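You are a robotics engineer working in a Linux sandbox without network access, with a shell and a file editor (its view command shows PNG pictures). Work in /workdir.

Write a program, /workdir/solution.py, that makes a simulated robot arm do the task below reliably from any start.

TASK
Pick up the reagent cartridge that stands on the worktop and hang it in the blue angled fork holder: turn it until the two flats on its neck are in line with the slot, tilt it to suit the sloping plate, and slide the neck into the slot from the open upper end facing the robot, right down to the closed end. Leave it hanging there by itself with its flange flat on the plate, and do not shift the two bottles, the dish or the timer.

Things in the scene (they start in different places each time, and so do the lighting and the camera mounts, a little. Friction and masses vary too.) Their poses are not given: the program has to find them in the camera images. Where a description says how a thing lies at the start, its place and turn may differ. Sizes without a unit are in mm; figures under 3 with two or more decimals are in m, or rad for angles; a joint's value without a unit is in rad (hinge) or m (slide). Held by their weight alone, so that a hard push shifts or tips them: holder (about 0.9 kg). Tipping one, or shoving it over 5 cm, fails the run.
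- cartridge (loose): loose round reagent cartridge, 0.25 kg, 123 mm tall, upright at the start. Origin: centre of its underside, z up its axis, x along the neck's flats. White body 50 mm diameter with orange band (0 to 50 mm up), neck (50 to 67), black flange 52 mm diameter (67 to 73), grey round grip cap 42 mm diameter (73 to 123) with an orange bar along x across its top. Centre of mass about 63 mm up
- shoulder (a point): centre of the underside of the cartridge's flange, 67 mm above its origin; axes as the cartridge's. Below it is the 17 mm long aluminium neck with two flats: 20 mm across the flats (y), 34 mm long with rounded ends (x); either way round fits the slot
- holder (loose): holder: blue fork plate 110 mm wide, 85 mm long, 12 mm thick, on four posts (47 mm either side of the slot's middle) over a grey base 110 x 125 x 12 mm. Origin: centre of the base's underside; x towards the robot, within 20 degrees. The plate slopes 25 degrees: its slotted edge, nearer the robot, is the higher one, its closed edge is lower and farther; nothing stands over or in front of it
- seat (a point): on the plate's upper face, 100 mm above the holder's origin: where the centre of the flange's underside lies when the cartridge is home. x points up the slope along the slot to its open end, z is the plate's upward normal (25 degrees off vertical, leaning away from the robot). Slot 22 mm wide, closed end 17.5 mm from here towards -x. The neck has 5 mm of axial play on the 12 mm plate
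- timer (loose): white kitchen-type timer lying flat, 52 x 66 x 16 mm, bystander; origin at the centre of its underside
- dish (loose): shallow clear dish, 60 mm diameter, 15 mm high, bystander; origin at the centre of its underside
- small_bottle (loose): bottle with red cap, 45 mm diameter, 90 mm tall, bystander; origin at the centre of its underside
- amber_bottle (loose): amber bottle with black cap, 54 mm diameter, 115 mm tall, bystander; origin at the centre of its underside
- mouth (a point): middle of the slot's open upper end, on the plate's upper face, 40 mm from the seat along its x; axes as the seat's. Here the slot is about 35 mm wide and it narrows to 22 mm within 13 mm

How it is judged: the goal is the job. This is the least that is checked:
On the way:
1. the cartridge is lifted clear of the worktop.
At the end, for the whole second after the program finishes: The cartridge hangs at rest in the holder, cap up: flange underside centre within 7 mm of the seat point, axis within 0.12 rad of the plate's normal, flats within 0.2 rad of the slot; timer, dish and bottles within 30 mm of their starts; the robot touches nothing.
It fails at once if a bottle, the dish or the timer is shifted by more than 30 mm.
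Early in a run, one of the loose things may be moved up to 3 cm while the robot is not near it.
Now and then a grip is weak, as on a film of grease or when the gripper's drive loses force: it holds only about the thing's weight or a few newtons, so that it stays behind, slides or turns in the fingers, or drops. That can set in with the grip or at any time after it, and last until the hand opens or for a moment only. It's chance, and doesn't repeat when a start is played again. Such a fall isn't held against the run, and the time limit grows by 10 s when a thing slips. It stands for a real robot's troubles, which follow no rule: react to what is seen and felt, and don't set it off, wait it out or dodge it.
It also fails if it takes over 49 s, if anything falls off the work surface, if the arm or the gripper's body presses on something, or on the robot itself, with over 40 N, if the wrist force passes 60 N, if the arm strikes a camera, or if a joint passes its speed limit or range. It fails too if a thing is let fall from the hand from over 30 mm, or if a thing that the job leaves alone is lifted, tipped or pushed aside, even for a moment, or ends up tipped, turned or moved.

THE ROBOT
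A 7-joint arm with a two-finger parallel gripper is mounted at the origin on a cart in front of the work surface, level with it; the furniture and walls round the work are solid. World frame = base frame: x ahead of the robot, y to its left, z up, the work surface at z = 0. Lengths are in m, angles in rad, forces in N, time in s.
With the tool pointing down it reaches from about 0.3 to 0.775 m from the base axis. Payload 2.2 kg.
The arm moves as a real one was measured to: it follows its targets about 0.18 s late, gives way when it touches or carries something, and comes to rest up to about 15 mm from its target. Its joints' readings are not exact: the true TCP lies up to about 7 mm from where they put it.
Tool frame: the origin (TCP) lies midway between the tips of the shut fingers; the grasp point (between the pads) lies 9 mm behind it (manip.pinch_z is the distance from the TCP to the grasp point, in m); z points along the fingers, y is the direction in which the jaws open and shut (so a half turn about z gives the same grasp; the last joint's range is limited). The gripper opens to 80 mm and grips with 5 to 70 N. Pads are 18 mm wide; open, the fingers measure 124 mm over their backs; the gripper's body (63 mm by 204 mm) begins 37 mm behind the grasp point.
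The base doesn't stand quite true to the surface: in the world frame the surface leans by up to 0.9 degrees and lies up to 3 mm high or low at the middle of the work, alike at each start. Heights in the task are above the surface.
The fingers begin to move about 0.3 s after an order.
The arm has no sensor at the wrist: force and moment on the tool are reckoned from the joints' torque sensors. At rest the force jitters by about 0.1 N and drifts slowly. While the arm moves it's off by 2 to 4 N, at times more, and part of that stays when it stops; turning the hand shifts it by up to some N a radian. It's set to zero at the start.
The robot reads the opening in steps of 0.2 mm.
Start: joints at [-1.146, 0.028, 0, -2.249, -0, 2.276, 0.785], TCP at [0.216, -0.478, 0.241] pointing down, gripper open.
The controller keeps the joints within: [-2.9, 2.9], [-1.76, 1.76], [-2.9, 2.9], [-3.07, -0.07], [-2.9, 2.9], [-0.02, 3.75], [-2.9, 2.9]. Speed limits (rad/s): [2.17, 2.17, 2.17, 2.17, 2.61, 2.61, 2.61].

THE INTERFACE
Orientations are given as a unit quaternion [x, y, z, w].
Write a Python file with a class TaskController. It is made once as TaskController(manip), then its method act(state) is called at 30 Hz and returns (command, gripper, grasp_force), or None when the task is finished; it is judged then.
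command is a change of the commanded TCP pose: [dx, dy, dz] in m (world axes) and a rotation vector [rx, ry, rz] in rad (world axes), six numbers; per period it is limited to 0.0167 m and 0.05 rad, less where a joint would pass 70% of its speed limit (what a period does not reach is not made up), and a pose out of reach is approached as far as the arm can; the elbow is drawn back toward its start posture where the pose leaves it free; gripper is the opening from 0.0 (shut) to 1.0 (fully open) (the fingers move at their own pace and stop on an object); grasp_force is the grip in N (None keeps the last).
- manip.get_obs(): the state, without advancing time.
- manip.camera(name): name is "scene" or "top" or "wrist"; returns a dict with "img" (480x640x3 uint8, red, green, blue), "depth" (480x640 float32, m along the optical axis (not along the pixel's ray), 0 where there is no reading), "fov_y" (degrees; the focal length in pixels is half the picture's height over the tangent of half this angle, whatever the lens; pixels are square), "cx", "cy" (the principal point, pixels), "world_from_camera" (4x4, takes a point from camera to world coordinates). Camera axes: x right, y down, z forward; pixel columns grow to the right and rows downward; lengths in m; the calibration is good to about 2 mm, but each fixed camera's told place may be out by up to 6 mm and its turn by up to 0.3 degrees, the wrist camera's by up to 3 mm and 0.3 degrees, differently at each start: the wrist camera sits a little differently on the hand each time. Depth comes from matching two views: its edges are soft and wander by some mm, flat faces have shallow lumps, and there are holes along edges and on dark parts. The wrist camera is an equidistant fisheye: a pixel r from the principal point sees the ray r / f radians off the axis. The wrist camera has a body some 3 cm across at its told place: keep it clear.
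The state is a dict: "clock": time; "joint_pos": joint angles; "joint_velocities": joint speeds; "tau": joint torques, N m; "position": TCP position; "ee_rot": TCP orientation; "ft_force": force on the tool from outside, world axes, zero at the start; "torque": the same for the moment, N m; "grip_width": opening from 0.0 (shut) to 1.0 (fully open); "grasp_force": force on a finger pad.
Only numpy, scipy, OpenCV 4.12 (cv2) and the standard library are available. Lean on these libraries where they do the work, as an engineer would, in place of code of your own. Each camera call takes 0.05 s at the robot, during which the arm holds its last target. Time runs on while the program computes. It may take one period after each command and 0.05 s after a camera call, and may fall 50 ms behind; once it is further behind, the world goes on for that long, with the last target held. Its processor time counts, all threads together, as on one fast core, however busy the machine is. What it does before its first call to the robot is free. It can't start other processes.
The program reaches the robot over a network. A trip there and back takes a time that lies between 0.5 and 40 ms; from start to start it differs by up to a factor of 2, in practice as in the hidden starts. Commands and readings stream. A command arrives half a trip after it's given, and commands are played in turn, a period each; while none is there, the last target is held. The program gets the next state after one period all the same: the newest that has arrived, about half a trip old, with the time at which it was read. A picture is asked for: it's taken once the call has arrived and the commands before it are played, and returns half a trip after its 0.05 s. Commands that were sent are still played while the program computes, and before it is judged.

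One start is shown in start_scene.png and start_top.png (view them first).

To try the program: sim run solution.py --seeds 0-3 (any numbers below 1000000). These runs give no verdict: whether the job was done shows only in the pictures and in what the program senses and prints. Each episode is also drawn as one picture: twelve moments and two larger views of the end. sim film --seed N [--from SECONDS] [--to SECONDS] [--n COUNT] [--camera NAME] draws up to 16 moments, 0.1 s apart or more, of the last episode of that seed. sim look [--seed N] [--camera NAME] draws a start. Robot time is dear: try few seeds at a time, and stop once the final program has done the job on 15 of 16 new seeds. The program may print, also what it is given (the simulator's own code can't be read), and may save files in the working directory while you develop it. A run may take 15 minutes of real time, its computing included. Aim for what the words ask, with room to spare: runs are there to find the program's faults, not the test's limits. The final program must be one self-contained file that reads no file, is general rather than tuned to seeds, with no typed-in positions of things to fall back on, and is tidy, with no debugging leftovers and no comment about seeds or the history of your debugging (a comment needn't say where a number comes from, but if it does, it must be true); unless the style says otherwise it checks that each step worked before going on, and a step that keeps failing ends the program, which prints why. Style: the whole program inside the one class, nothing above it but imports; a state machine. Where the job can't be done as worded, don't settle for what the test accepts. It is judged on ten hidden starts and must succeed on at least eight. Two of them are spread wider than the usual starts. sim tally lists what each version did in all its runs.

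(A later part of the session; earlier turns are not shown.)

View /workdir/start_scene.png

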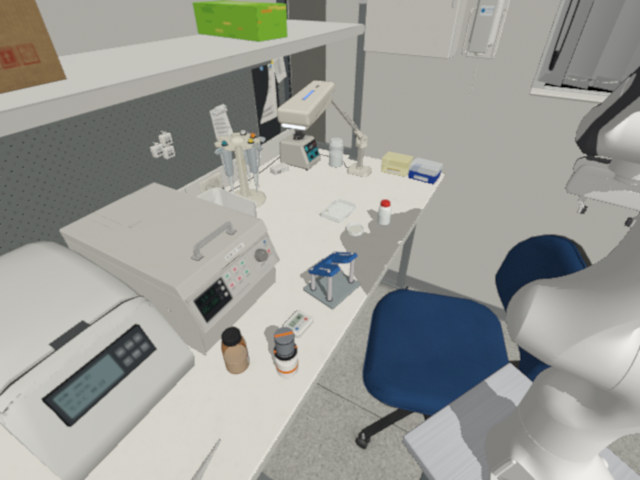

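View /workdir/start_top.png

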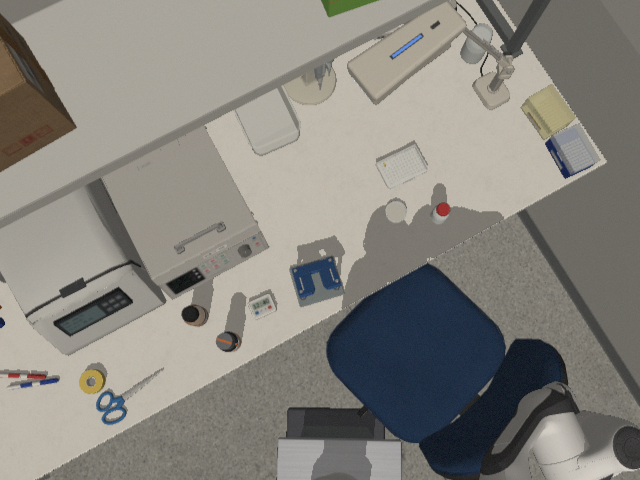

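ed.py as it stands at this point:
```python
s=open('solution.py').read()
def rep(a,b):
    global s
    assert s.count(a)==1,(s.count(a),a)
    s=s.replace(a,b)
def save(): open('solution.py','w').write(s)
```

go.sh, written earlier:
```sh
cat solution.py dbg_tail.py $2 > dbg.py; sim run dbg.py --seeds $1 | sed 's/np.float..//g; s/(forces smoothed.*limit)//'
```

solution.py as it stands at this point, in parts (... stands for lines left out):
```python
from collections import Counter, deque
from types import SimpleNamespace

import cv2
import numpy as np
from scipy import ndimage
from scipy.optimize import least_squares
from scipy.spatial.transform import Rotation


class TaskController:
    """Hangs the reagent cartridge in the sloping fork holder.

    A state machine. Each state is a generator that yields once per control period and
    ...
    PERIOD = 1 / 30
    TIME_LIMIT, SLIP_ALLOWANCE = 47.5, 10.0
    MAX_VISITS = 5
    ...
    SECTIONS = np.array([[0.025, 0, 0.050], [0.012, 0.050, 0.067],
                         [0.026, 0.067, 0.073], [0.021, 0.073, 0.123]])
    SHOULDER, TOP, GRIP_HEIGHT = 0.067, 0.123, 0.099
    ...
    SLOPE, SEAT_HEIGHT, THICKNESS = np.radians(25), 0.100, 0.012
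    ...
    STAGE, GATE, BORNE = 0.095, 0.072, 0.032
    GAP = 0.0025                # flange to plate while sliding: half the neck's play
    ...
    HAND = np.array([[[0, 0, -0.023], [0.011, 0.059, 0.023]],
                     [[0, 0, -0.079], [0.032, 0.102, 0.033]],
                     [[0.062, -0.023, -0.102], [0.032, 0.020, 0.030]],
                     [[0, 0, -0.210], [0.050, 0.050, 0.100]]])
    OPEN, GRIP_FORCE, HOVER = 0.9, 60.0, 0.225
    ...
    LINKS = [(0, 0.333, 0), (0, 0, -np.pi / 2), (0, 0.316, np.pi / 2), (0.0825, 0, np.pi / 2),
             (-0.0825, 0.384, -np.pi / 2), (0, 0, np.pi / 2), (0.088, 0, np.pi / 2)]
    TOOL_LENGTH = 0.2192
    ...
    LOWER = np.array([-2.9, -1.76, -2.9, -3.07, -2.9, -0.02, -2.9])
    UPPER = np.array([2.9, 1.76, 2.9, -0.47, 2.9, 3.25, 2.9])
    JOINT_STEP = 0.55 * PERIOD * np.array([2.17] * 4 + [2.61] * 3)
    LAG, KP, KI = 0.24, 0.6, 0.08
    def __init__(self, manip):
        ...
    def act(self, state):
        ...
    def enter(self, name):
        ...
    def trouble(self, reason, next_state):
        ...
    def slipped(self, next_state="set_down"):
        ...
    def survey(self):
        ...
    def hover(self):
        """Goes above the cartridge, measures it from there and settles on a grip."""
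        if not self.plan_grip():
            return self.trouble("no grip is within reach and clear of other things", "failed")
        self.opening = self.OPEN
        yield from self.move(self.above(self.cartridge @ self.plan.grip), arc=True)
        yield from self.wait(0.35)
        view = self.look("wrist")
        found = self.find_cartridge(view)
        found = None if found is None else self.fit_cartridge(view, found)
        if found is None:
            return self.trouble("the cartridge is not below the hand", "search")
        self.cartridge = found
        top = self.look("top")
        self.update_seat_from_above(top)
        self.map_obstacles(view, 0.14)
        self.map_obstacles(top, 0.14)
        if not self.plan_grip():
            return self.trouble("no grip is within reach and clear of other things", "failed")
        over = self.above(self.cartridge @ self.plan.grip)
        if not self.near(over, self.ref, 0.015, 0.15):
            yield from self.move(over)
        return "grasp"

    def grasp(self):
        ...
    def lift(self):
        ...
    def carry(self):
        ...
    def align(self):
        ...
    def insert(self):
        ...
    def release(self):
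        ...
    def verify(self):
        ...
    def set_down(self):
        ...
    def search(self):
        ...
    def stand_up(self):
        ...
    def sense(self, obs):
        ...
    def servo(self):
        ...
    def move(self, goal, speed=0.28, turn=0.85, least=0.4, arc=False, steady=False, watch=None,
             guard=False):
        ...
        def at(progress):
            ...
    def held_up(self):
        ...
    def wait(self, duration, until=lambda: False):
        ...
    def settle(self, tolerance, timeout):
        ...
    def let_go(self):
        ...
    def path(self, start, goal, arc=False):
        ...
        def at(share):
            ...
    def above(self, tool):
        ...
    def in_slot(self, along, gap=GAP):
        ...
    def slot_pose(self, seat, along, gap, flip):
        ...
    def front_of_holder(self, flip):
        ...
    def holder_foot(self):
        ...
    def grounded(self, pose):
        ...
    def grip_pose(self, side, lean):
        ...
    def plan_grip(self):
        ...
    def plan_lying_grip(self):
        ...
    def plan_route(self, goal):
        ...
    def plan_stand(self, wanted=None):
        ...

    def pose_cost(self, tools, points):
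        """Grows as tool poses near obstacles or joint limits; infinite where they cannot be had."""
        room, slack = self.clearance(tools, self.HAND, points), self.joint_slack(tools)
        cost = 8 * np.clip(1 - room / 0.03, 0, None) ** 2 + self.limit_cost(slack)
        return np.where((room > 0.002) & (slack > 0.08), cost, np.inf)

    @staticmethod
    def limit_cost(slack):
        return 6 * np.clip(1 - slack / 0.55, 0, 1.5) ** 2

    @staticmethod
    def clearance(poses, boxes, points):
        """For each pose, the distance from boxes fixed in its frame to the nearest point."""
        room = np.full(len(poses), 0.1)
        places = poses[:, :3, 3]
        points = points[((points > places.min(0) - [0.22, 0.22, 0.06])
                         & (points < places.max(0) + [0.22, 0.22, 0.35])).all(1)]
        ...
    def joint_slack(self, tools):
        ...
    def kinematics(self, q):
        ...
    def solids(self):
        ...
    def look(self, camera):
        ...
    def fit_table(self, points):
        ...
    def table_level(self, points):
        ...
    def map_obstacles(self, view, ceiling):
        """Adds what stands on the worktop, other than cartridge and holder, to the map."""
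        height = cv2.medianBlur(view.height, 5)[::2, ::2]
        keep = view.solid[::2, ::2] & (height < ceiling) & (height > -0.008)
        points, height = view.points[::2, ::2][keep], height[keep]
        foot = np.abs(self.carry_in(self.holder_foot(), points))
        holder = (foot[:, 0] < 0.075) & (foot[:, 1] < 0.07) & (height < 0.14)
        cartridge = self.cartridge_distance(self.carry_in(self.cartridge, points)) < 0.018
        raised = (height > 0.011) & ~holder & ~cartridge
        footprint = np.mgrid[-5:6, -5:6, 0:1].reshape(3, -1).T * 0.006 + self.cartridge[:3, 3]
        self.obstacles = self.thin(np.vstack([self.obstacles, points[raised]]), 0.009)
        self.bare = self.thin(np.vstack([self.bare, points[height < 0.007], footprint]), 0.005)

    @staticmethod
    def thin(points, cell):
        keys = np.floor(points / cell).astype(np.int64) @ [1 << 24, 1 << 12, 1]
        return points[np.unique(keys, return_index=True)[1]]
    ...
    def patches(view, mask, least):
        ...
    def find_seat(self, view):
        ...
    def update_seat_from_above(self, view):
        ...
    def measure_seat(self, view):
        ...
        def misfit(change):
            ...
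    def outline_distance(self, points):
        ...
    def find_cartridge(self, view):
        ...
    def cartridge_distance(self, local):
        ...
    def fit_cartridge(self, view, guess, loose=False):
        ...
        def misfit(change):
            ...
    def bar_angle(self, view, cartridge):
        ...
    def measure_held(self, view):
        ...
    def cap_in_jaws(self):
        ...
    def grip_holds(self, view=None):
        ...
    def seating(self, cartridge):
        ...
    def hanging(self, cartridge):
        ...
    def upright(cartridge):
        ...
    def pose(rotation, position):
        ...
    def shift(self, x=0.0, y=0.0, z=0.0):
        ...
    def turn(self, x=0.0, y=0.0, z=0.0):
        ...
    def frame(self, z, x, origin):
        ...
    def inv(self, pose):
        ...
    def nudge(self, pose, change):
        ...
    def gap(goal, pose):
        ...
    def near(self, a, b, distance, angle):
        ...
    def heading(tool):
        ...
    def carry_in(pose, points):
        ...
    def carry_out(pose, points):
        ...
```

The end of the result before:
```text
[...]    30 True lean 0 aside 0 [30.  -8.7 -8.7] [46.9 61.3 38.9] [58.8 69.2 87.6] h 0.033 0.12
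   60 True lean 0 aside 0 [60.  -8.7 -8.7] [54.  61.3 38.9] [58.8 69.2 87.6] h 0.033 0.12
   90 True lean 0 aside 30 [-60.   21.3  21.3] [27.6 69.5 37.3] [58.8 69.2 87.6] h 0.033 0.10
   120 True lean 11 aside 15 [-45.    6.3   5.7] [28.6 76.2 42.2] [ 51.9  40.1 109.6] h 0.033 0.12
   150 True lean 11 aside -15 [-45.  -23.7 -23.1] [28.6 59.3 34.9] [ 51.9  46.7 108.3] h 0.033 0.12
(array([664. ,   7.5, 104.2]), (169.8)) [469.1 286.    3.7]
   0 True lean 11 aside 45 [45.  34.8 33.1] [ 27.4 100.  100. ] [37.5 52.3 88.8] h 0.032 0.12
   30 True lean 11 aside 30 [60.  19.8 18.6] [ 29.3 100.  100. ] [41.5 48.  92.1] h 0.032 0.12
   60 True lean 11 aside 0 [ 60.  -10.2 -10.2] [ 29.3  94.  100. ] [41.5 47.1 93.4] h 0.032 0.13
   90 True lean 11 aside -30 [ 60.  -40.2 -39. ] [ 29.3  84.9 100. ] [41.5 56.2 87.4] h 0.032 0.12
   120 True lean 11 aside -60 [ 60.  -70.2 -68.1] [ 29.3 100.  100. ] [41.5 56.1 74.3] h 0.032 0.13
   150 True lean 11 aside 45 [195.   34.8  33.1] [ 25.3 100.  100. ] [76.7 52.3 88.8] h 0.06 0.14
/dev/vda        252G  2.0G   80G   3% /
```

```bash
cd /workdir; bash go.sh 0-3
```

```text
seed 0: ran (19.12 s, 0.05 s of it while the program computed)
  peaks : {'wrist_N': 4.06, 'joint_speed': 0.36}
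  printed:
      0.2 survey>hover 
      3.5 hover>grasp seat [624.8 -34.5 100.2] cart [460.  209.5   6.8] lean 0 heading 42 -> -18 room [ 55.3 100. ] slack [0.6 0.9]
      7.0 grasp>lift held [ 0.5  2.2 -9.1] z -0.2 seat [624.8 -34.5 100.2]
      7.8 lift>carry 
     10.3 carry>align held [ 0.5  2.3 -9.1] z 67.0 seat [626.  -41.3 108.3]
     12.8 align>insert seating [75.  -1.9  1.5] tilt 0.010 twist 0.002 seat [626.  -45.1 106.8]
     16.0 insert>release seating [18.5 -0.1  2. ] tilt 0.001 twist 0.002 seat [626.  -45.1 106.8]
     17.4 release>verify 
       seat fit True ((0.9750623441396509), (0.7405247813411079))
     17.8 verify>done seating [-0.7 -0.6  0. ] tilt 0.007 twist 0.002 seat [626.5 -47.  105.5]
    Done: the cartridge hangs in the holder.
    id 17739356
seed 1: ran (5.53 s, 0.06 s of it while the program computed)
  peaks : {'wrist_N': 0.79, 'joint_speed': 0.25}
  printed:
      0.2 survey>hover 
    4.2 s, hover: no grip is within reach and clear of other things
      4.2 hover>failed seat [511.6 122.7 104. ] cart [355.7 327.2   5.5] lean 0 heading -74 -> -57 room [ 0.  16.2] slack [0.  0.9]
    Stopped: no grip is within reach and clear of other things.
    id 17739391
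seed 2: ran (22.21 s, 0.05 s of it while the program computed)
  peaks : {'wrist_N': 4.86, 'joint_speed': 0.64}
  printed:
      0.2 survey>hover 
      5.1 hover>grasp seat [632.7 131.4 108.9] cart [500.1 238.1   4.8] lean 22 heading -8 -> 53 room [28.6 32.6] slack [0.3 1.1]
      9.2 grasp>lift held [ -0.4   1.9 -10.7] z 0.4 seat [632.7 131.4 108.9]
     10.0 lift>carry 
       seat fit True ((0.8648648648648649), (0.742914979757085))
     13.3 carry>align held [ -0.6   1.5 -10.7] z 103.6 seat [632.1 120.  106.8]
       seat fit True ((0.9215686274509803), (0.7732342007434945))
     15.9 align>insert seating [75.1  0.2  3.1] tilt 0.003 twist 0.001 seat [630.5 118.  103.9]
     19.1 insert>release seating [18.4  0.1  2. ] tilt 0.005 twist 0.002 seat [630.5 118.  103.9]
     20.5 release>verify 
       seat fit True ((0.9875311720698254), (0.7914110429447853))
     20.9 verify>done seating [-0.7 -0.1  0.1] tilt 0.007 twist 0.004 seat [630.9 116.4 101.6]
    Done: the cartridge hangs in the holder.
    id 17739419
seed 3: ran (20.58 s, 0.11 s of it while the program computed)
  peaks : {'wrist_N': 3.52, 'joint_speed': 0.43}
  printed:
      0.2 survey>hover 
      4.0 hover>grasp seat [662.4  39.  105.4] cart [473.1 282.7   6.7] lean 11 heading 51 -> -55 room [21.4 95.2] slack [0.4 0.8]
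      7.1 grasp>lift held [-1.4  1.4 -9.7] z 0.0 seat [662.4  39.  105.4]
      7.9 lift>carry 
     11.7 carry>align held [-1.4  1.4 -9.7] z 66.6 seat [667.   41.  108.9]
     14.2 align>insert seating [73.6 -1.3  2.1] tilt 0.006 twist 0.003 seat [668.2  37.2 108.4]
     17.4 insert>release seating [18.7  0.1  2. ] tilt 0.007 twist 0.001 seat [668.2  37.2 108.4]
     18.8 release>verify 
       seat fit True ((0.9853300733496333), (0.6666666666666666))
     19.2 verify>done seating [-0.   1.1  0. ] tilt 0.005 twist 0.025 seat [669.4  36.1 107.5]
    Done: the cartridge hangs in the holder.
    id 17739222
seed 0 drawn, picture: /workdir/pics/film_15_0.png
seed 1 drawn, picture: /workdir/pics/film_15_1.png
seed 2 drawn, picture: /workdir/pics/film_15_2.png
seed 3 drawn, picture: /workdir/pics/film_15_3.png
4 run
```

View /workdir/pics/film_15_2.png

```bash
cd /workdir; cat > rp.py <<'E'
import pickle,glob,sys,cv2,numpy as np
from solution import TaskController as TC
np.set_printoptions(precision=1,suppress=True,linewidth=200)
def load(i): return pickle.load(open('data/r%s.pkl'%i,'rb')),[p for f in sorted(glob.glob('data/r%s_*.pics'%i)) for p in pickle.load(open(f,'rb'))]
class M:
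    pinch_z=.0088
    def camera(s,n): return s.p[3]
    def get_obs(s): return s.p[2]
def mk(pics):
    m=M();c=TC(m);c.sense(pics[0][2]);c.ref=c.tool;c.tool_from_eye=c.inv(c.tool)@pics[0][3]['world_from_camera']
    def look(i):
        m.p=pics[i];return c.look(pics[i][1])
    return c,look
def mapim(c,name='a.png'):
    im=np.zeros((700,1000,3),'u1')
    for P,col in((c.bare,None),(c.solids(),1)):
        for p in P[np.argsort(P[:,2])]:
            k=(60,60,60) if col is None else tuple(int(x) for x in cv2.applyColorMap(np.array([[np.clip(p[2]/.25*255,0,255)]],'u1'),cv2.COLORMAP_TURBO)[0,0])
            cv2.circle(im,(int((.6-p[1])*1250),int((.8-p[0])*1250)),3,k,-1)
    p=c.cartridge[:3,3];cv2.circle(im,(int((.6-p[1])*1250),int((.8-p[0])*1250)),31,(255,255,255));cv2.imwrite(name,im)
E
cat > t1.py <<'E'
from rp import *
log,pics=load(17739391);print([(p[0],p[1]) for p in pics])
c,look=mk(pics);v=look(1);c.table=v.table;c.seat=c.find_seat(v);c.cartridge=c.find_cartridge(v);c.map_obstacles(v,.7);print(c.cartridge[:3,3]*1000);mapim(c,'a.png')
v=look(2);c.cartridge=c.fit_cartridge(v,c.find_cartridge(v));c.map_obstacles(v,.14);mapim(c,'b.png');c.map_obstacles(look(3),.14);mapim(c,'c.png')
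cv2.imwrite('a.png',np.vstack([np.hstack([cv2.imread(n)[:,:700] for n in('a.png','b.png')]),np.hstack([cv2.imread('c.png')[:,:700],cv2.resize(pics[3][3]['img'][100:,100:480,::-1],(700,700))])]))
log,pics=load(17739419)
for s,st,ref,due,trim,seat,held in log[::3]:
    if s in('align','insert','release'):
        T=c.pose(np.eye(3),0);c.sense(st);c.seat=seat;print(s,'%.2f'%st['clock'],1000*c.seating(c.tool@held)[0],1000*(due-c.tool)[:3,3]@seat[:3,:3],1000*trim[:3]@seat[:3,:3],st['ft_force']@seat[:3,:3])
E
python3 t1.py
```

View /workdir/a.png

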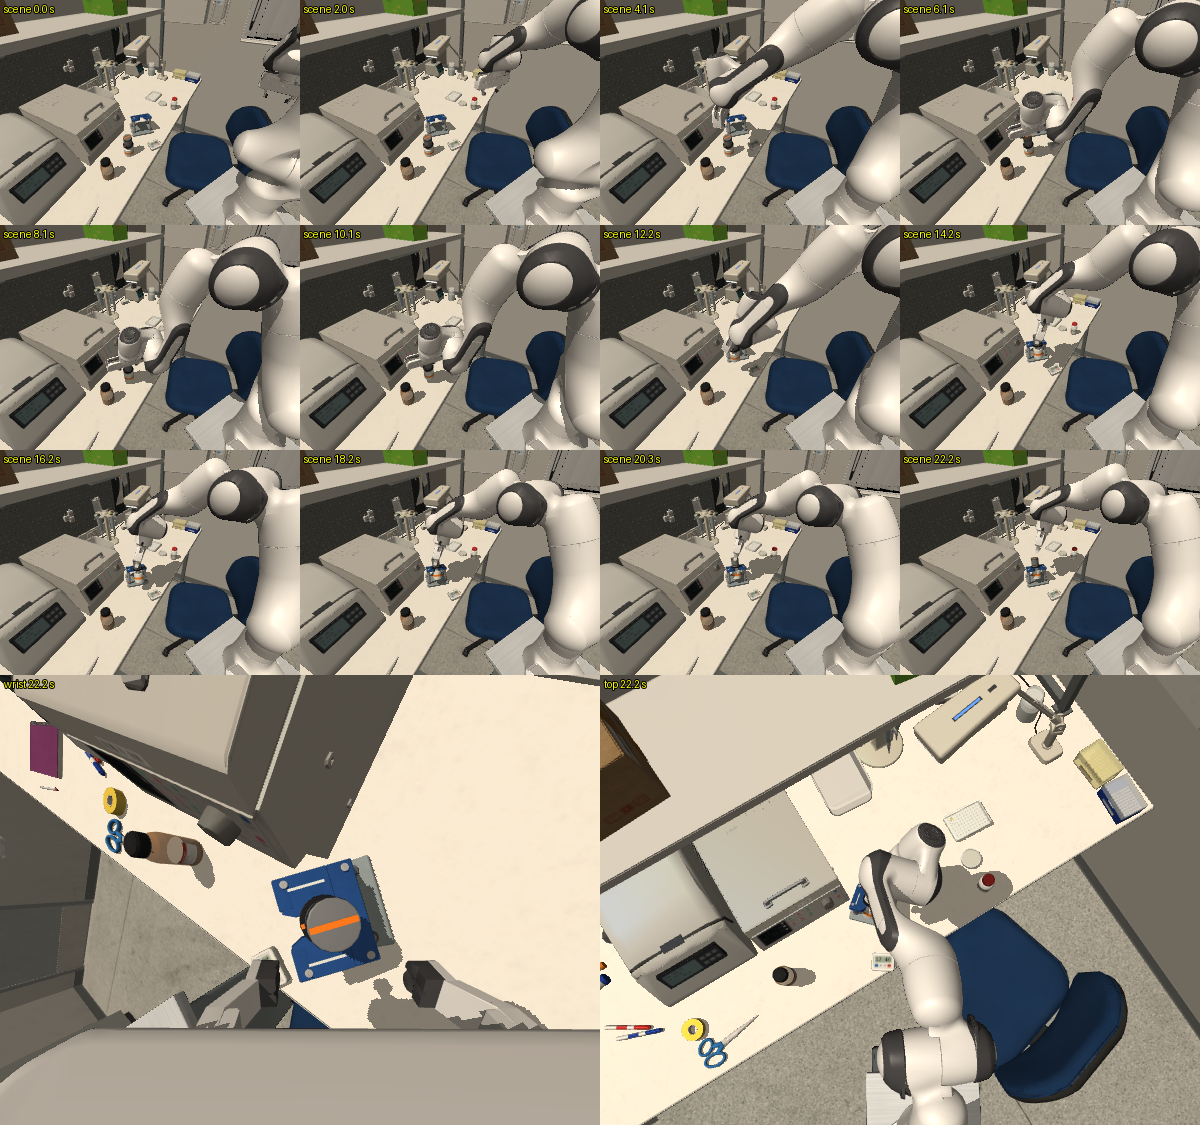

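```text
[('survey', 'wrist'), ('survey', 'top'), ('hover', 'wrist'), ('hover', 'top')]
[352.4 350.1   5. ]
align 13.46 [117.4 -12.5  17.4] [-1.   0.8  1.6] [-2.2 -1.9  8. ] [ 2.   1.2 -3.4]
align 13.56 [117.2 -12.1  17.5] [-0.9  0.5  1.5] [-2.2 -2.   8. ] [ 2.3  0.4 -3.3]
align 13.66 [117.8 -11.2  16.9] [-1.3 -0.4  2. ] [-2.2 -2.3  8.1] [-0.2 -2.1 -3.1]
align 13.76 [118.9 -10.3  15.6] [-6.8  0.6  0.7] [-3.7 -2.3  8.1] [-0.6 -1.2 -4.1]
align 13.93 [116.9  -8.2  13.6] [-7.7  0.  -0. ] [-4.5 -2.3  7.8] [ 0.2 -1.3 -3.6]
align 14.03 [113.9  -6.9  12.4] [-5.5 -0.7  0.2] [-4.1 -2.4  7.8] [ 1.9 -1.3 -3.4]
align 14.13 [112.   -6.    9.8] [-5.6 -0.4  0.9] [-4.3 -2.4  7.9] [ 1.7 -2.6 -1.6]
align 14.31 [104.9  -3.1   6.5] [-6.4  0.3 -0.7] [-6.6 -2.2  7.5] [ 1.9 -3.4 -2.4]
align 14.41 [100.   -1.9   5. ] [-3.3  0.1 -0.6] [-6.6 -2.2  7.3] [ 1.  -1.7 -1.3]
align 14.51 [97.3 -1.5  3.3] [-0.8  0.2  0.5] [-5.8 -2.2  7.9] [ 0.4 -0.6 -2.9]
align 14.61 [93.9 -1.4  2.5] [0.8 1.  0.3] [-4.9 -1.5  8. ] [ 0.4 -2.7 -2. ]
align 14.71 [91.5 -1.4  2.2] [2.9 1.2 0.4] [-3.1 -1.1  8.1] [-0.9 -0.6 -4. ]
align 14.89 [92.5 -3.4  6.4] [2.2 1.3 0. ] [-3.  -0.7  7.9] [ 0.5 -0.6 -3.2]
align 14.99 [92.8 -3.5  6.5] [ 2.   1.3 -0.1] [-2.8 -0.4  7.8] [ 0.6 -1.1 -3.3]
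align 15.09 [92.6 -3.1  6.6] [ 2.1  0.9 -0.1] [-2.3 -0.4  7.7] [ 2.  -1.8 -4. ]
align 15.19 [92.1 -2.   6.4] [ 0.8  0.9 -2. ] [-2.7 -0.3  6.5] [ 2.4 -0.7 -3.3]
align 15.29 [91.5 -0.8  5.9] [-0.3  0.8 -3.4] [-3.3 -0.1  5.1] [ 1.  -1.7 -3.5]
align 15.39 [89.7  0.3  4.8] [-1.4 -0.3 -2.3] [-4.1 -0.7  5.1] [ 0.6 -1.9 -0.6]
align 15.49 [87.2  1.1  3.1] [-1.8 -1.1 -0.6] [-4.7 -1.2  5.8] [ 2.8 -2.6 -0.2]
align 15.59 [84.6  1.2  1.8] [-2.1 -1.1  0.7] [-5.3 -1.5  6.5] [ 3.1 -1.6 -2.4]
align 15.69 [81.5  0.8  1.6] [-1.9 -0.7  0.9] [-5.6 -1.5  6.8] [ 1.5 -0.4 -2.7]
align 15.79 [77.9  0.3  2.2] [-1.2 -0.3  0.3] [-5.6 -1.4  6.6] [ 3.2 -1.4 -4. ]
insert 15.97 [73.   0.2  3. ] [-0.8 -0.2 -0.2] [-5.6 -1.4  6.3] [ 2.5 -1.8 -1.6]
insert 16.07 [71.9  0.2  2.8] [ 0.3 -0.1  0.1] [-5.  -1.4  6.5] [ 3.4 -1.3 -1.4]
insert 16.18 [70.7 -0.   2.8] [1.5 0.  0.1] [-4.2 -1.3  6.5] [ 2.  -1.6 -1.1]
insert 16.27 [69.  -0.2  3. ] [ 0.3  0.2 -0.1] [-4.7 -1.2  6.4] [-0.1 -0.3 -2.3]
insert 16.38 [66.9 -0.1  3.1] [-0.5  0.2 -0.3] [-5.1 -1.1  6.2] [ 0.6 -1.2 -3.2]
insert 16.48 [64.1  0.1  3. ] [-0.6 -0.  -0.3] [-5.3 -1.2  6.2] [-0.2 -1.6 -2.1]
insert 16.57 [60.8  0.3  2.8] [-0.3 -0.3 -0.2] [-5.2 -1.4  6.2] [ 2.7 -1.7 -2.5]
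insert 16.68 [57.4  0.4  2.5] [ 0.3 -0.3  0.1] [-4.9 -1.5  6.3] [ 0.4 -0.9 -3.3]
insert 16.86 [51.7  0.1  2.1] [0.2 0.  0.5] [-4.9 -1.3  6.6] [ 1.3  0.6 -3.3]
insert 16.96 [49.4 -0.2  2. ] [0.5 0.3 0.6] [-4.7 -1.2  6.8] [ 1.   0.1 -2.7]
insert 17.06 [47.2 -0.4  2.3] [1.8 0.5 0.3] [-3.7 -1.   6.7] [ 0.8 -0.3 -4.1]
insert 17.16 [45.  -0.4  2.6] [ 1.1  0.5 -0. ] [-3.8 -0.9  6.6] [ 1.7 -0.7 -4.2]
insert 17.26 [42.8 -0.2  2.7] [ 0.4  0.3 -0.2] [-4.  -0.9  6.5] [ 1.1 -0.4 -4.4]
insert 17.36 [40.4  0.   2.8] [ 0.1  0.  -0.2] [-4.2 -1.   6.4] [ 2.4 -1.  -3. ]
insert 17.46 [37.5  0.2  2.6] [ 0.1 -0.1 -0.1] [-4.2 -1.1  6.4] [ 0.1 -2.1 -4.9]
insert 17.64 [32.  -0.1  2.3] [-0.3 -0.1  0.2] [-4.4 -1.1  6.7] [ 0.3 -0.6 -3.5]
insert 17.74 [29.8 -0.2  2. ] [-0.   0.   0.4] [-4.4 -1.   6.9] [ 1.  -1.2 -2.9]
insert 17.84 [27.6 -0.3  2.1] [1.2 0.2 0.3] [-3.5 -0.9  6.8] [ 1.7 -0.3 -2.7]
insert 17.94 [25.2 -0.4  2.3] [ 0.6  0.3 -0.1] [-3.6 -0.8  6.7] [ 1.2 -0.4 -3.8]
insert 18.04 [22.8 -0.3  2.3] [ 0.1  0.2 -0.2] [-3.9 -0.8  6.5] [ 0.7 -0.3 -2. ]
insert 18.14 [20.1 -0.1  2.2] [-0.2  0.1 -0.2] [-4.  -0.9  6.5] [ 1.4 -1.2 -1.6]
insert 18.32 [14.7  0.2  1.6] [-0.7 -0.1  0. ] [-4.5 -1.   6.6] [ 2.2 -2.4 -2.1]
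insert 18.43 [12.4  0.2  1.2] [-0.4 -0.1  0.3] [-4.5 -1.   6.8] [ 2.7 -1.5 -2.6]
insert 18.52 [10.1 -0.   1. ] [1.  0.1 0.3] [-3.6 -0.9  6.9] [ 1.5 -1.3 -3.4]
insert 18.62 [ 7.7 -0.2  1. ] [0.6 0.3 0. ] [-3.6 -0.8  6.8] [ 1.9 -1.4 -3.6]
insert 18.73 [ 5.4 -0.2  0.9] [ 0.1  0.3 -0.1] [-3.8 -0.7  6.7] [ 1.  -0.7 -2.8]
insert 18.82 [ 2.9 -0.1  0.6] [-0.2  0.1 -0.2] [-4.  -0.7  6.6] [ 1.5 -1.9 -2.7]
insert 18.93 [ 0.6 -0.   0.2] [-0.7  0.  -0.1] [-4.5 -0.8  6.6] [ 1.3 -2.8 -2.9]
insert 19.02 [-0.8 -0.  -0.3] [-0.2  0.   0.3] [-4.3 -0.8  6.8] [ 2.1 -1.9 -3.6]
release 19.12 [-1.4 -0.2 -0.5] [0.5 0.2 0.5] [-3.9 -0.7  7. ] [ 2.8 -1.5 -4.1]
release 19.23 [-1.4 -0.4 -0.3] [0.4 0.4 0.3] [-3.9 -0.7  7. ] [ 2.1 -2.2 -3.8]
release 19.32 [-1.4 -0.7  0.1] [ 0.4  0.7 -0.1] [-3.9 -0.7  7. ] [ 1.5 -2.5 -3.3]
release 19.43 [-1.4 -0.8  0.4] [ 0.4  0.8 -0.4] [-3.9 -0.7  7. ] [ 0.9 -1.8 -3.6]
release 19.52 [-1.4 -1.   0.9] [ 0.4  1.  -0.9] [-3.9 -0.7  7. ] [ 2.7 -1.3 -1.5]
release 19.62 [-1.7 -1.9  3. ] [ 0.7  1.8 -3. ] [-3.9 -0.7  7. ] [ 4.1 -0.9 -1.1]
release 19.73 [-1.9 -2.3  4.3] [ 0.9  2.2 -4.4] [-3.5  0.7  3.8] [ 2.6  0.  -0.9]
release 19.82 [-1.9 -2.3  4.8] [ 0.9  2.2 -4.8] [-3.3  1.1  2.6] [ 2.  -0.7 -0.8]
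release 19.93 [-2.  -1.6  4.7] [ 1.   1.5 -4.7] [-3.3  0.8  2.6] [ 1.5 -1.5 -1.2]
release 20.02 [-2.2 -0.1  5. ] [ 1.3  0.6 -3.7] [-3.2  0.5  3.2] [ 1.2 -1.7 -2.2]
release 20.12 [-2.6  2.   8.4] [ 2.6  0.7 -1.2] [-3.   0.5  3.6] [ 1.9 -1.  -2.7]
release 20.23 [-2.7  5.3 16.9] [ 3.8  1.1 -0. ] [-2.6  0.6  3.8] [ 1.3 -1.7 -3.7]
release 20.32 [-1.7  9.6 29.3] [ 4.2  1.2 -0.8] [-2.3  0.7  3.7] [ 0.9 -0.7 -1.1]
release 20.43 [ 0.2 14.4 43. ] [ 3.7  1.  -2.5] [-1.8  0.8  3.1] [ 1.3 -0.4 -0.5]
```

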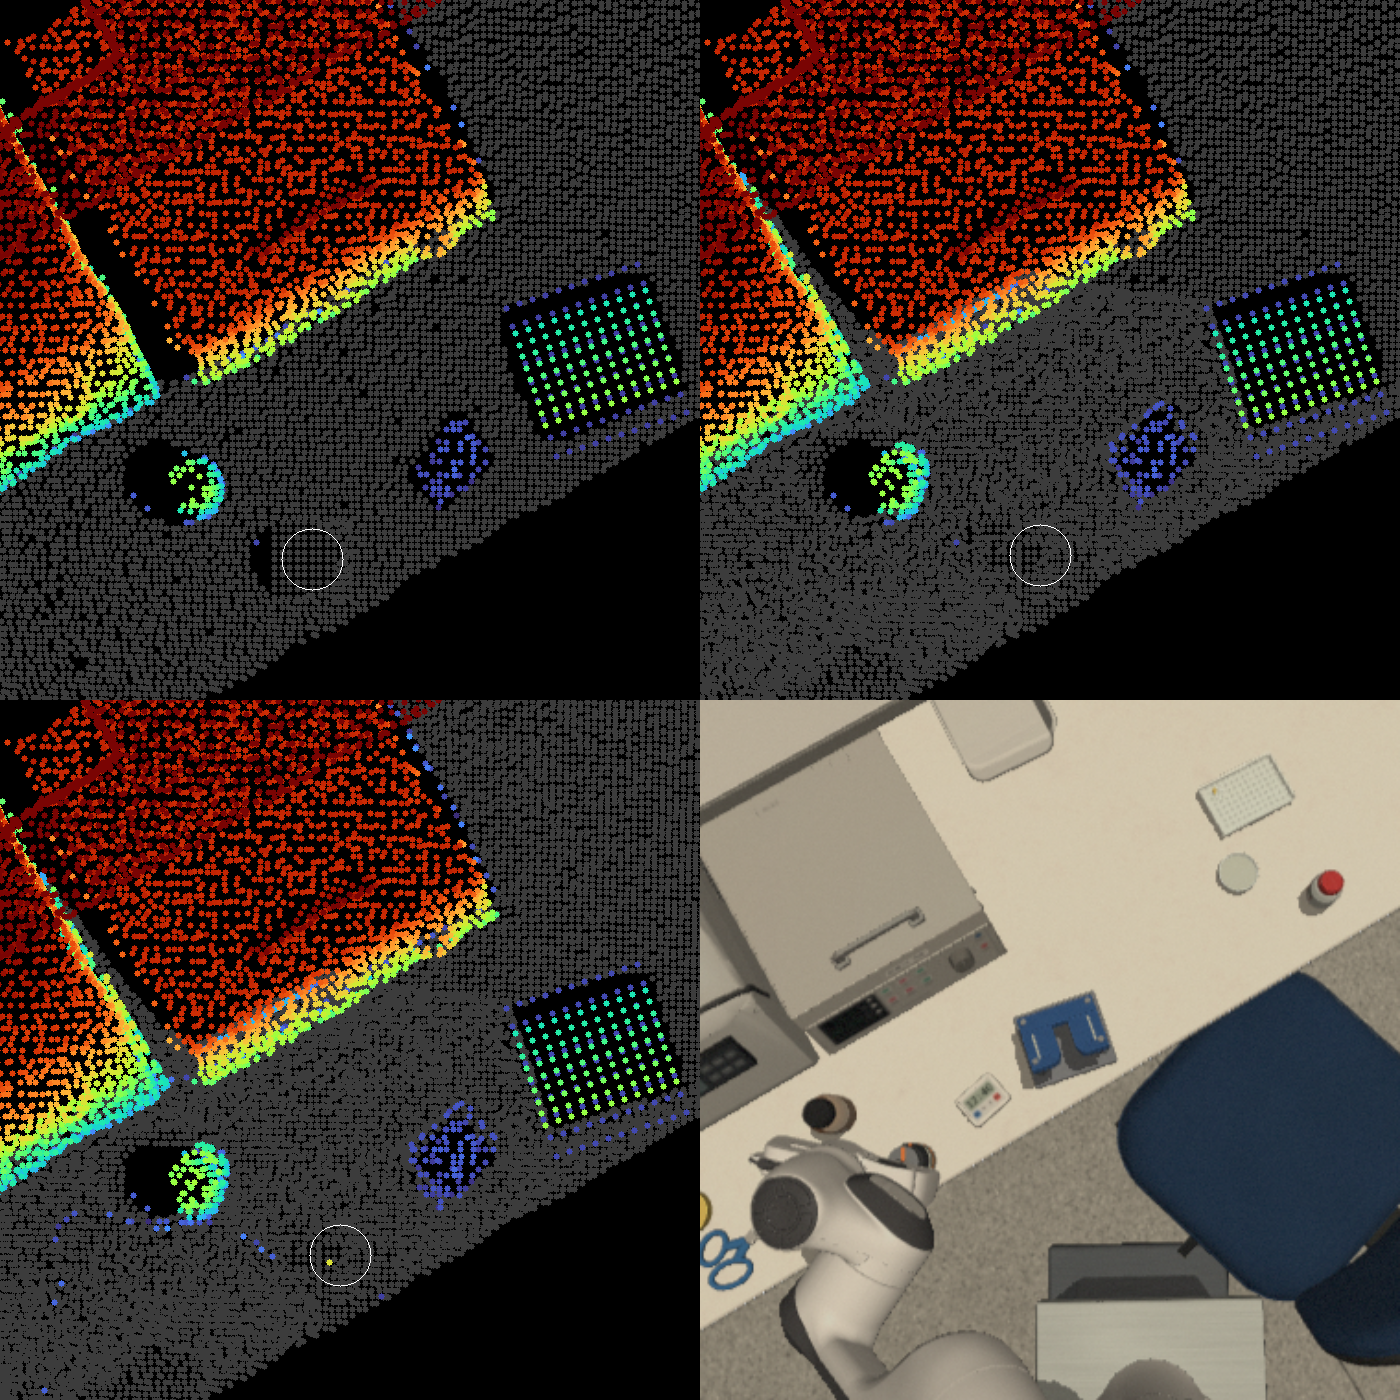

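```bash
cd /workdir; cat > p3.py <<'E'
from ed import *
a=s.index("        height = cv2.medianBlur(view.height, 5)");b=s.index("    @staticmethod\n    def thin")
rep(s[a:b],'''        height = cv2.medianBlur(view.height, 5)
        overhead = ((height > ceiling) & (view.depth > 0)).view(np.uint8)
        keep = view.solid & (cv2.dilate(overhead, np.ones((7, 7), np.uint8)) == 0)
        keep = (keep & (height > -0.008))[::2, ::2]
        points, height = view.points[::2, ::2][keep], height[::2, ::2][keep]
        foot = np.abs(self.carry_in(self.holder_foot(), points))
        holder = (foot[:, 0] < 0.075) & (foot[:, 1] < 0.07) & (height < 0.15)
        cartridge = self.cartridge_distance(self.carry_in(self.cartridge, points)) < 0.02
        raised = self.thin(points[(height > 0.011) & ~holder & ~cartridge], 0.006)
        company = cKDTree(raised).query_ball_point(raised, 0.013, return_length=True)
        footprint = np.mgrid[-5:6, -5:6, 0:1].reshape(3, -1).T * 0.006 + self.cartridge[:3, 3]
        self.obstacles = self.thin(np.vstack([self.obstacles, raised[company > 3]]), 0.009)
        self.bare = self.thin(np.vstack([self.bare, points[height < 0.007], footprint]), 0.005)

''')
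rep("from scipy.spatial.transform","from scipy.spatial import cKDTree\nfrom scipy.spatial.transform")
rep("self.map_obstacles(view, 0.14)\n        self.map_obstacles(top, 0.14)","self.map_obstacles(view, 0.18)\n        self.map_obstacles(top, 0.18)")
save()
E
python3 p3.py; sed -i 's/\.14)/.18)/g; /^log,pics=load(17739419)/,$d' t1.py; python3 t1.py; bash go.sh 4-11
```

View /workdir/a.png

```text
[('survey', 'wrist'), ('survey', 'top'), ('hover', 'wrist'), ('hover', 'top')]
[352.4 350.1   5. ]
seed 4: ran (24.85 s, 0.17 s of it while the program computed)
  peaks : {'wrist_N': 3.82, 'joint_speed': 0.48}
  printed:
      0.2 survey>hover 
      6.4 hover>grasp seat [671.1  31.7  96.7] cart [491.5 345.4   3.6] lean 0 heading 207 -> 57 room [  9.1 100. ] slack [0.7 0.6]
     10.4 grasp>lift held [-0.1  1.1 -8.9] z 0.0 seat [671.1  31.7  96.7]
     11.2 lift>carry 
       seat fit True ((0.8383084577114428), (0.7864768683274022))
     15.9 carry>align held [-0.3  1.2 -9. ] z 104.0 seat [684.8  25.  105.3]
       seat fit True ((0.9066339066339066), (0.6862170087976539))
       seat fit True ((0.9002493765586035), (0.7407407407407407))
     18.5 align>insert seating [75.1 -0.7  2.1] tilt 0.007 twist 0.005 seat [682.2  23.  103.2]
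     21.6 insert>release seating [18.4 -0.1  2.3] tilt 0.002 twist 0.002 seat [682.2  23.  103.2]
     23.1 release>verify 
     23.5 verify>done seating [-1.4 -0.2  0.1] tilt 0.006 twist 0.100 seat [682.5  21.9 101.5]
    Done: the cartridge hangs in the holder.
    id 18220215
seed 5: ran (20.7 s, 0.26 s of it while the program computed)
  peaks : {'wrist_N': 2.73, 'joint_speed': 0.6}
  printed:
      0.2 survey>hover 
      4.5 hover>grasp seat [627.6  71.   96.1] cart [497.1 193.7   3.5] lean 11 heading -30 -> 35 room [27.3 49.8] slack [0.5 1.1]
      8.1 grasp>lift held [-0.2  2.  -8.9] z 0.7 seat [627.6  71.   96.1]
      8.9 lift>carry 
       seat fit True ((0.8461538461538461), (0.7944664031620553))
     11.8 carry>align held [-0.3  2.  -8.8] z 33.8 seat [636.7  68.2 106. ]
     14.4 align>insert seating [75.1 -1.   3. ] tilt 0.013 twist 0.002 seat [635.9  64.  102.8]
     17.5 insert>release seating [18.3 -0.5  2. ] tilt 0.005 twist 0.004 seat [635.9  64.  102.8]
     18.9 release>verify 
     19.3 verify>done seating [-0.9  0.2  0.1] tilt 0.006 twist 0.049 seat [636.6  62.4 101.3]
    Done: the cartridge hangs in the holder.
    id 18220183
seed 6: ran (24.58 s, 0.3 s of it while the program computed)
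  peaks : {'wrist_N': 3.78, 'joint_speed': 0.49}
  printed:
      0.2 survey>hover 
      3.9 hover>grasp seat [702.8 -16.9 107.8] cart [472.4 273.8   7.5] lean 11 heading 11 -> 40 room [22.4 58.2] slack [0.4 0.5]
       cart fit failed ((0.3706293706293706), 572, (2.3053700768406014))
    6.0 s, grasp: the cartridge is not between the fingers
      6.0 grasp>search 
      7.1 search>hover 
      8.5 hover>grasp seat [702.8 -16.9 107.8] cart [453.8 264.9   7.4] lean 11 heading -34 -> -4 room [22.3 94.2] slack [0.5 0.6]
     11.9 grasp>lift held [ -0.9   2.4 -10.4] z 0.6 seat [702.8 -16.9 107.8]
     12.7 lift>carry 
     15.7 carry>align held [ -1.    2.3 -10.3] z 67.0 seat [710.2 -20.6 109.6]
     18.3 align>insert seating [74.  -0.5  2. ] tilt 0.008 twist 0.007 seat [710.9 -24.7 108.2]
     21.4 insert>release seating [18.4 -1.   2.1] tilt 0.005 twist 0.003 seat [710.9 -24.7 108.2]
     22.8 release>verify 
       seat fit True ((0.9828431372549019), (0.7267605633802817))
     23.2 verify>done seating [ 0.3 -1.   0.2] tilt 0.009 twist 0.006 seat [711.6 -26.4 107.1]
    Done: the cartridge hangs in the holder.
    id 18220183
seed 7: ran (25.91 s, 0.16 s of it while the program computed)
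  peaks : {'wrist_N': 2.78, 'joint_speed': 0.43}
  printed:
      0.2 survey>hover 
      4.4 hover>grasp seat [687.8  16.6 111.6] cart [479.2 284.4   5.6] lean 11 heading 56 -> -12 room [ 26.6 100. ] slack [0.4 0.8]
      8.2 grasp>lift held [-1.1  0.4 -9.4] z 0.4 seat [687.8  16.6 111.6]
      8.9 lift>carry 
       grip: w 40.7 F 60.0 [-4.3  0.1 16.7  7.1 -1.5  0.7]
    9.3 s, carry: the grip did not hold
      9.3 carry>set_down held [-5.4  0.5  7.3] z 0.5 seat [687.8  16.6 111.6]
     11.1 set_down>grasp 
     13.5 grasp>lift held [ -1.3   0.3 -11.2] z 0.4 seat [687.8  16.6 111.6]
     14.3 lift>carry 
     17.1 carry>align held [ -1.2   0.5 -11.3] z 43.1 seat [690.1  12.5 107.9]
     19.6 align>insert seating [75.1 -2.2  2. ] tilt 0.016 twist 0.007 seat [690.3   7.6 106.4]
     22.8 insert>release seating [18.3 -0.   1.9] tilt 0.007 twist 0.005 seat [690.3   7.6 106.4]
     24.2 release>verify 
       seat fit True ((0.9830097087378641), (0.7774566473988439))
     24.5 verify>done seating [ 0.2 -0.5  0.2] tilt 0.009 twist 0.001 seat [690.9   5.6 105.2]
    Done: the cartridge hangs in the holder.
    id 18220183
seed 8: ran (19.29 s, 0.23 s of it while the program computed)
  peaks : {'wrist_N': 3.73, 'joint_speed': 0.51}
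  printed:
      0.2 survey>hover 
      4.6 hover>grasp seat [623.6  19.1 102.5] cart [470.9 258.4   6.1] lean 0 heading -5 -> 26 room [26.8 73. ] slack [0.6 0.9]
      6.9 grasp>lift held [-3.6  0.1 -7.9] z 0.2 seat [623.6  19.1 102.5]
      7.7 lift>carry 
       seat fit True ((0.885286783042394), (0.7198443579766537))
     10.4 carry>align held [-3.6  0.1 -8. ] z 35.3 seat [628.4  18.4 106.9]
     12.9 align>insert seating [74.2  0.6  2.4] tilt 0.005 twist 0.008 seat [629.3  15.  106. ]
     16.1 insert>release seating [18.8  1.3  2. ] tilt 0.007 twist 0.002 seat [629.3  15.  106. ]
     17.5 release>verify 
     17.9 verify>done seating [-0.2  0.8  0.2] tilt 0.008 twist 0.007 seat [630.3  13.  105.2]
    Done: the cartridge hangs in the holder.
    id 18318251
seed 9: ran (21.01 s, 0.07 s of it while the program computed)
  peaks : {'wrist_N': 3.71, 'joint_speed': 0.41}
  printed:
      0.2 survey>hover 
      4.5 hover>grasp seat [706.9 -62.1 103.7] cart [430.1 332.7   6. ] lean 11 heading 79 -> 13 room [29.9 87.9] slack [0.4 0.6]
      7.5 grasp>lift held [ 2.   2.3 -9.4] z 0.8 seat [706.9 -62.1 103.7]
      8.3 lift>carry 
     12.3 carry>align held [ 2.   2.3 -9.4] z 39.0 seat [705.9 -68.2 108.3]
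     14.8 align>insert seating [74.5 -0.4  2.1] tilt 0.004 twist 0.000 seat [706.9 -71.4 107.8]
     17.9 insert>release seating [18.9 -0.1  2. ] tilt 0.004 twist 0.001 seat [706.9 -71.4 107.8]
     19.3 release>verify 
       seat fit True ((0.9562043795620438), (0.6788990825688074))
     19.7 verify>done seating [-0.1  1.9  0.1] tilt 0.005 twist 0.000 seat [707.7 -71.6 107. ]
    Done: the cartridge hangs in the holder.
    id 18333116
seed 10: ran (19.93 s, 0.23 s of it while the program computed)
  peaks : {'wrist_N': 4.3, 'joint_speed': 0.42}
  printed:
      0.2 survey>hover 
      4.5 hover>grasp seat [560.7 106.4 106.9] cart [418.3 234.8   3.5] lean 0 heading 86 -> 15 room [55.  33.4] slack [0.5 1.2]
      7.6 grasp>lift held [ 2.8 -0.6 -9. ] z 0.3 seat [560.7 106.4 106.9]
      8.4 lift>carry 
       seat fit True ((0.8503740648379052), (0.7549407114624506))
     11.0 carry>align held [ 2.8 -0.6 -9. ] z 61.9 seat [566.1 100.5 105.4]
     13.6 align>insert seating [75.8 -1.9  2.1] tilt 0.014 twist 0.008 seat [565.1  96.2 104.7]
     16.8 insert>release seating [18.6 -0.2  2. ] tilt 0.003 twist 0.003 seat [565.1  96.2 104.7]
     18.2 release>verify 
     18.6 verify>done seating [-0.6 -0.8  0.2] tilt 0.011 twist 0.034 seat [566.4  93.8 102.6]
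    Done: the cartridge hangs in the holder.
    id 18338336
seed 11: ran (20.11 s, 0.23 s of it while the program computed)
  peaks : {'wrist_N': 3.15, 'joint_speed': 0.5}
  printed:
      0.2 survey>hover 
      4.2 hover>grasp seat [695.6  26.2 100.5] cart [533.2 173.9   4.6] lean 11 heading 70 -> -47 room [34.5 98.7] slack [0.5 0.6]
      6.7 grasp>lift held [ 2.1  1.8 -7.8] z 0.3 seat [695.6  26.2 100.5]
      7.5 lift>carry 
     11.3 carry>align held [ 2.1  1.9 -7.7] z 38.8 seat [707.6  23.1 106.9]
     13.8 align>insert seating [75.3 -1.3  1.7] tilt 0.008 twist 0.001 seat [707.9  18.9 106.9]
     17.0 insert>release seating [18.1 -0.1  1.9] tilt 0.003 twist 0.001 seat [707.9  18.9 106.9]
     18.4 release>verify 
       seat fit True ((0.9827586206896551), (0.7843866171003717))
     18.8 verify>done seating [ 0.  -0.6  0.1] tilt 0.000 twist 0.016 seat [708.3  18.1 105.7]
    Done: the cartridge hangs in the holder.
    id 18390032
seed 4 drawn, picture: /workdir/pics/film_23_4.png
seed 5 drawn, picture: /workdir/pics/film_23_5.png
seed 6 drawn, picture: /workdir/pics/film_23_6.png
seed 7 drawn, picture: /workdir/pics/film_23_7.png
seed 8 drawn, picture: /workdir/pics/film_23_8.png
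seed 9 drawn, picture: /workdir/pics/film_23_9.png
seed 10 drawn, picture: /workdir/pics/film_23_10.png
seed 11 drawn, picture: /workdir/pics/film_23_11.png
8 run
```

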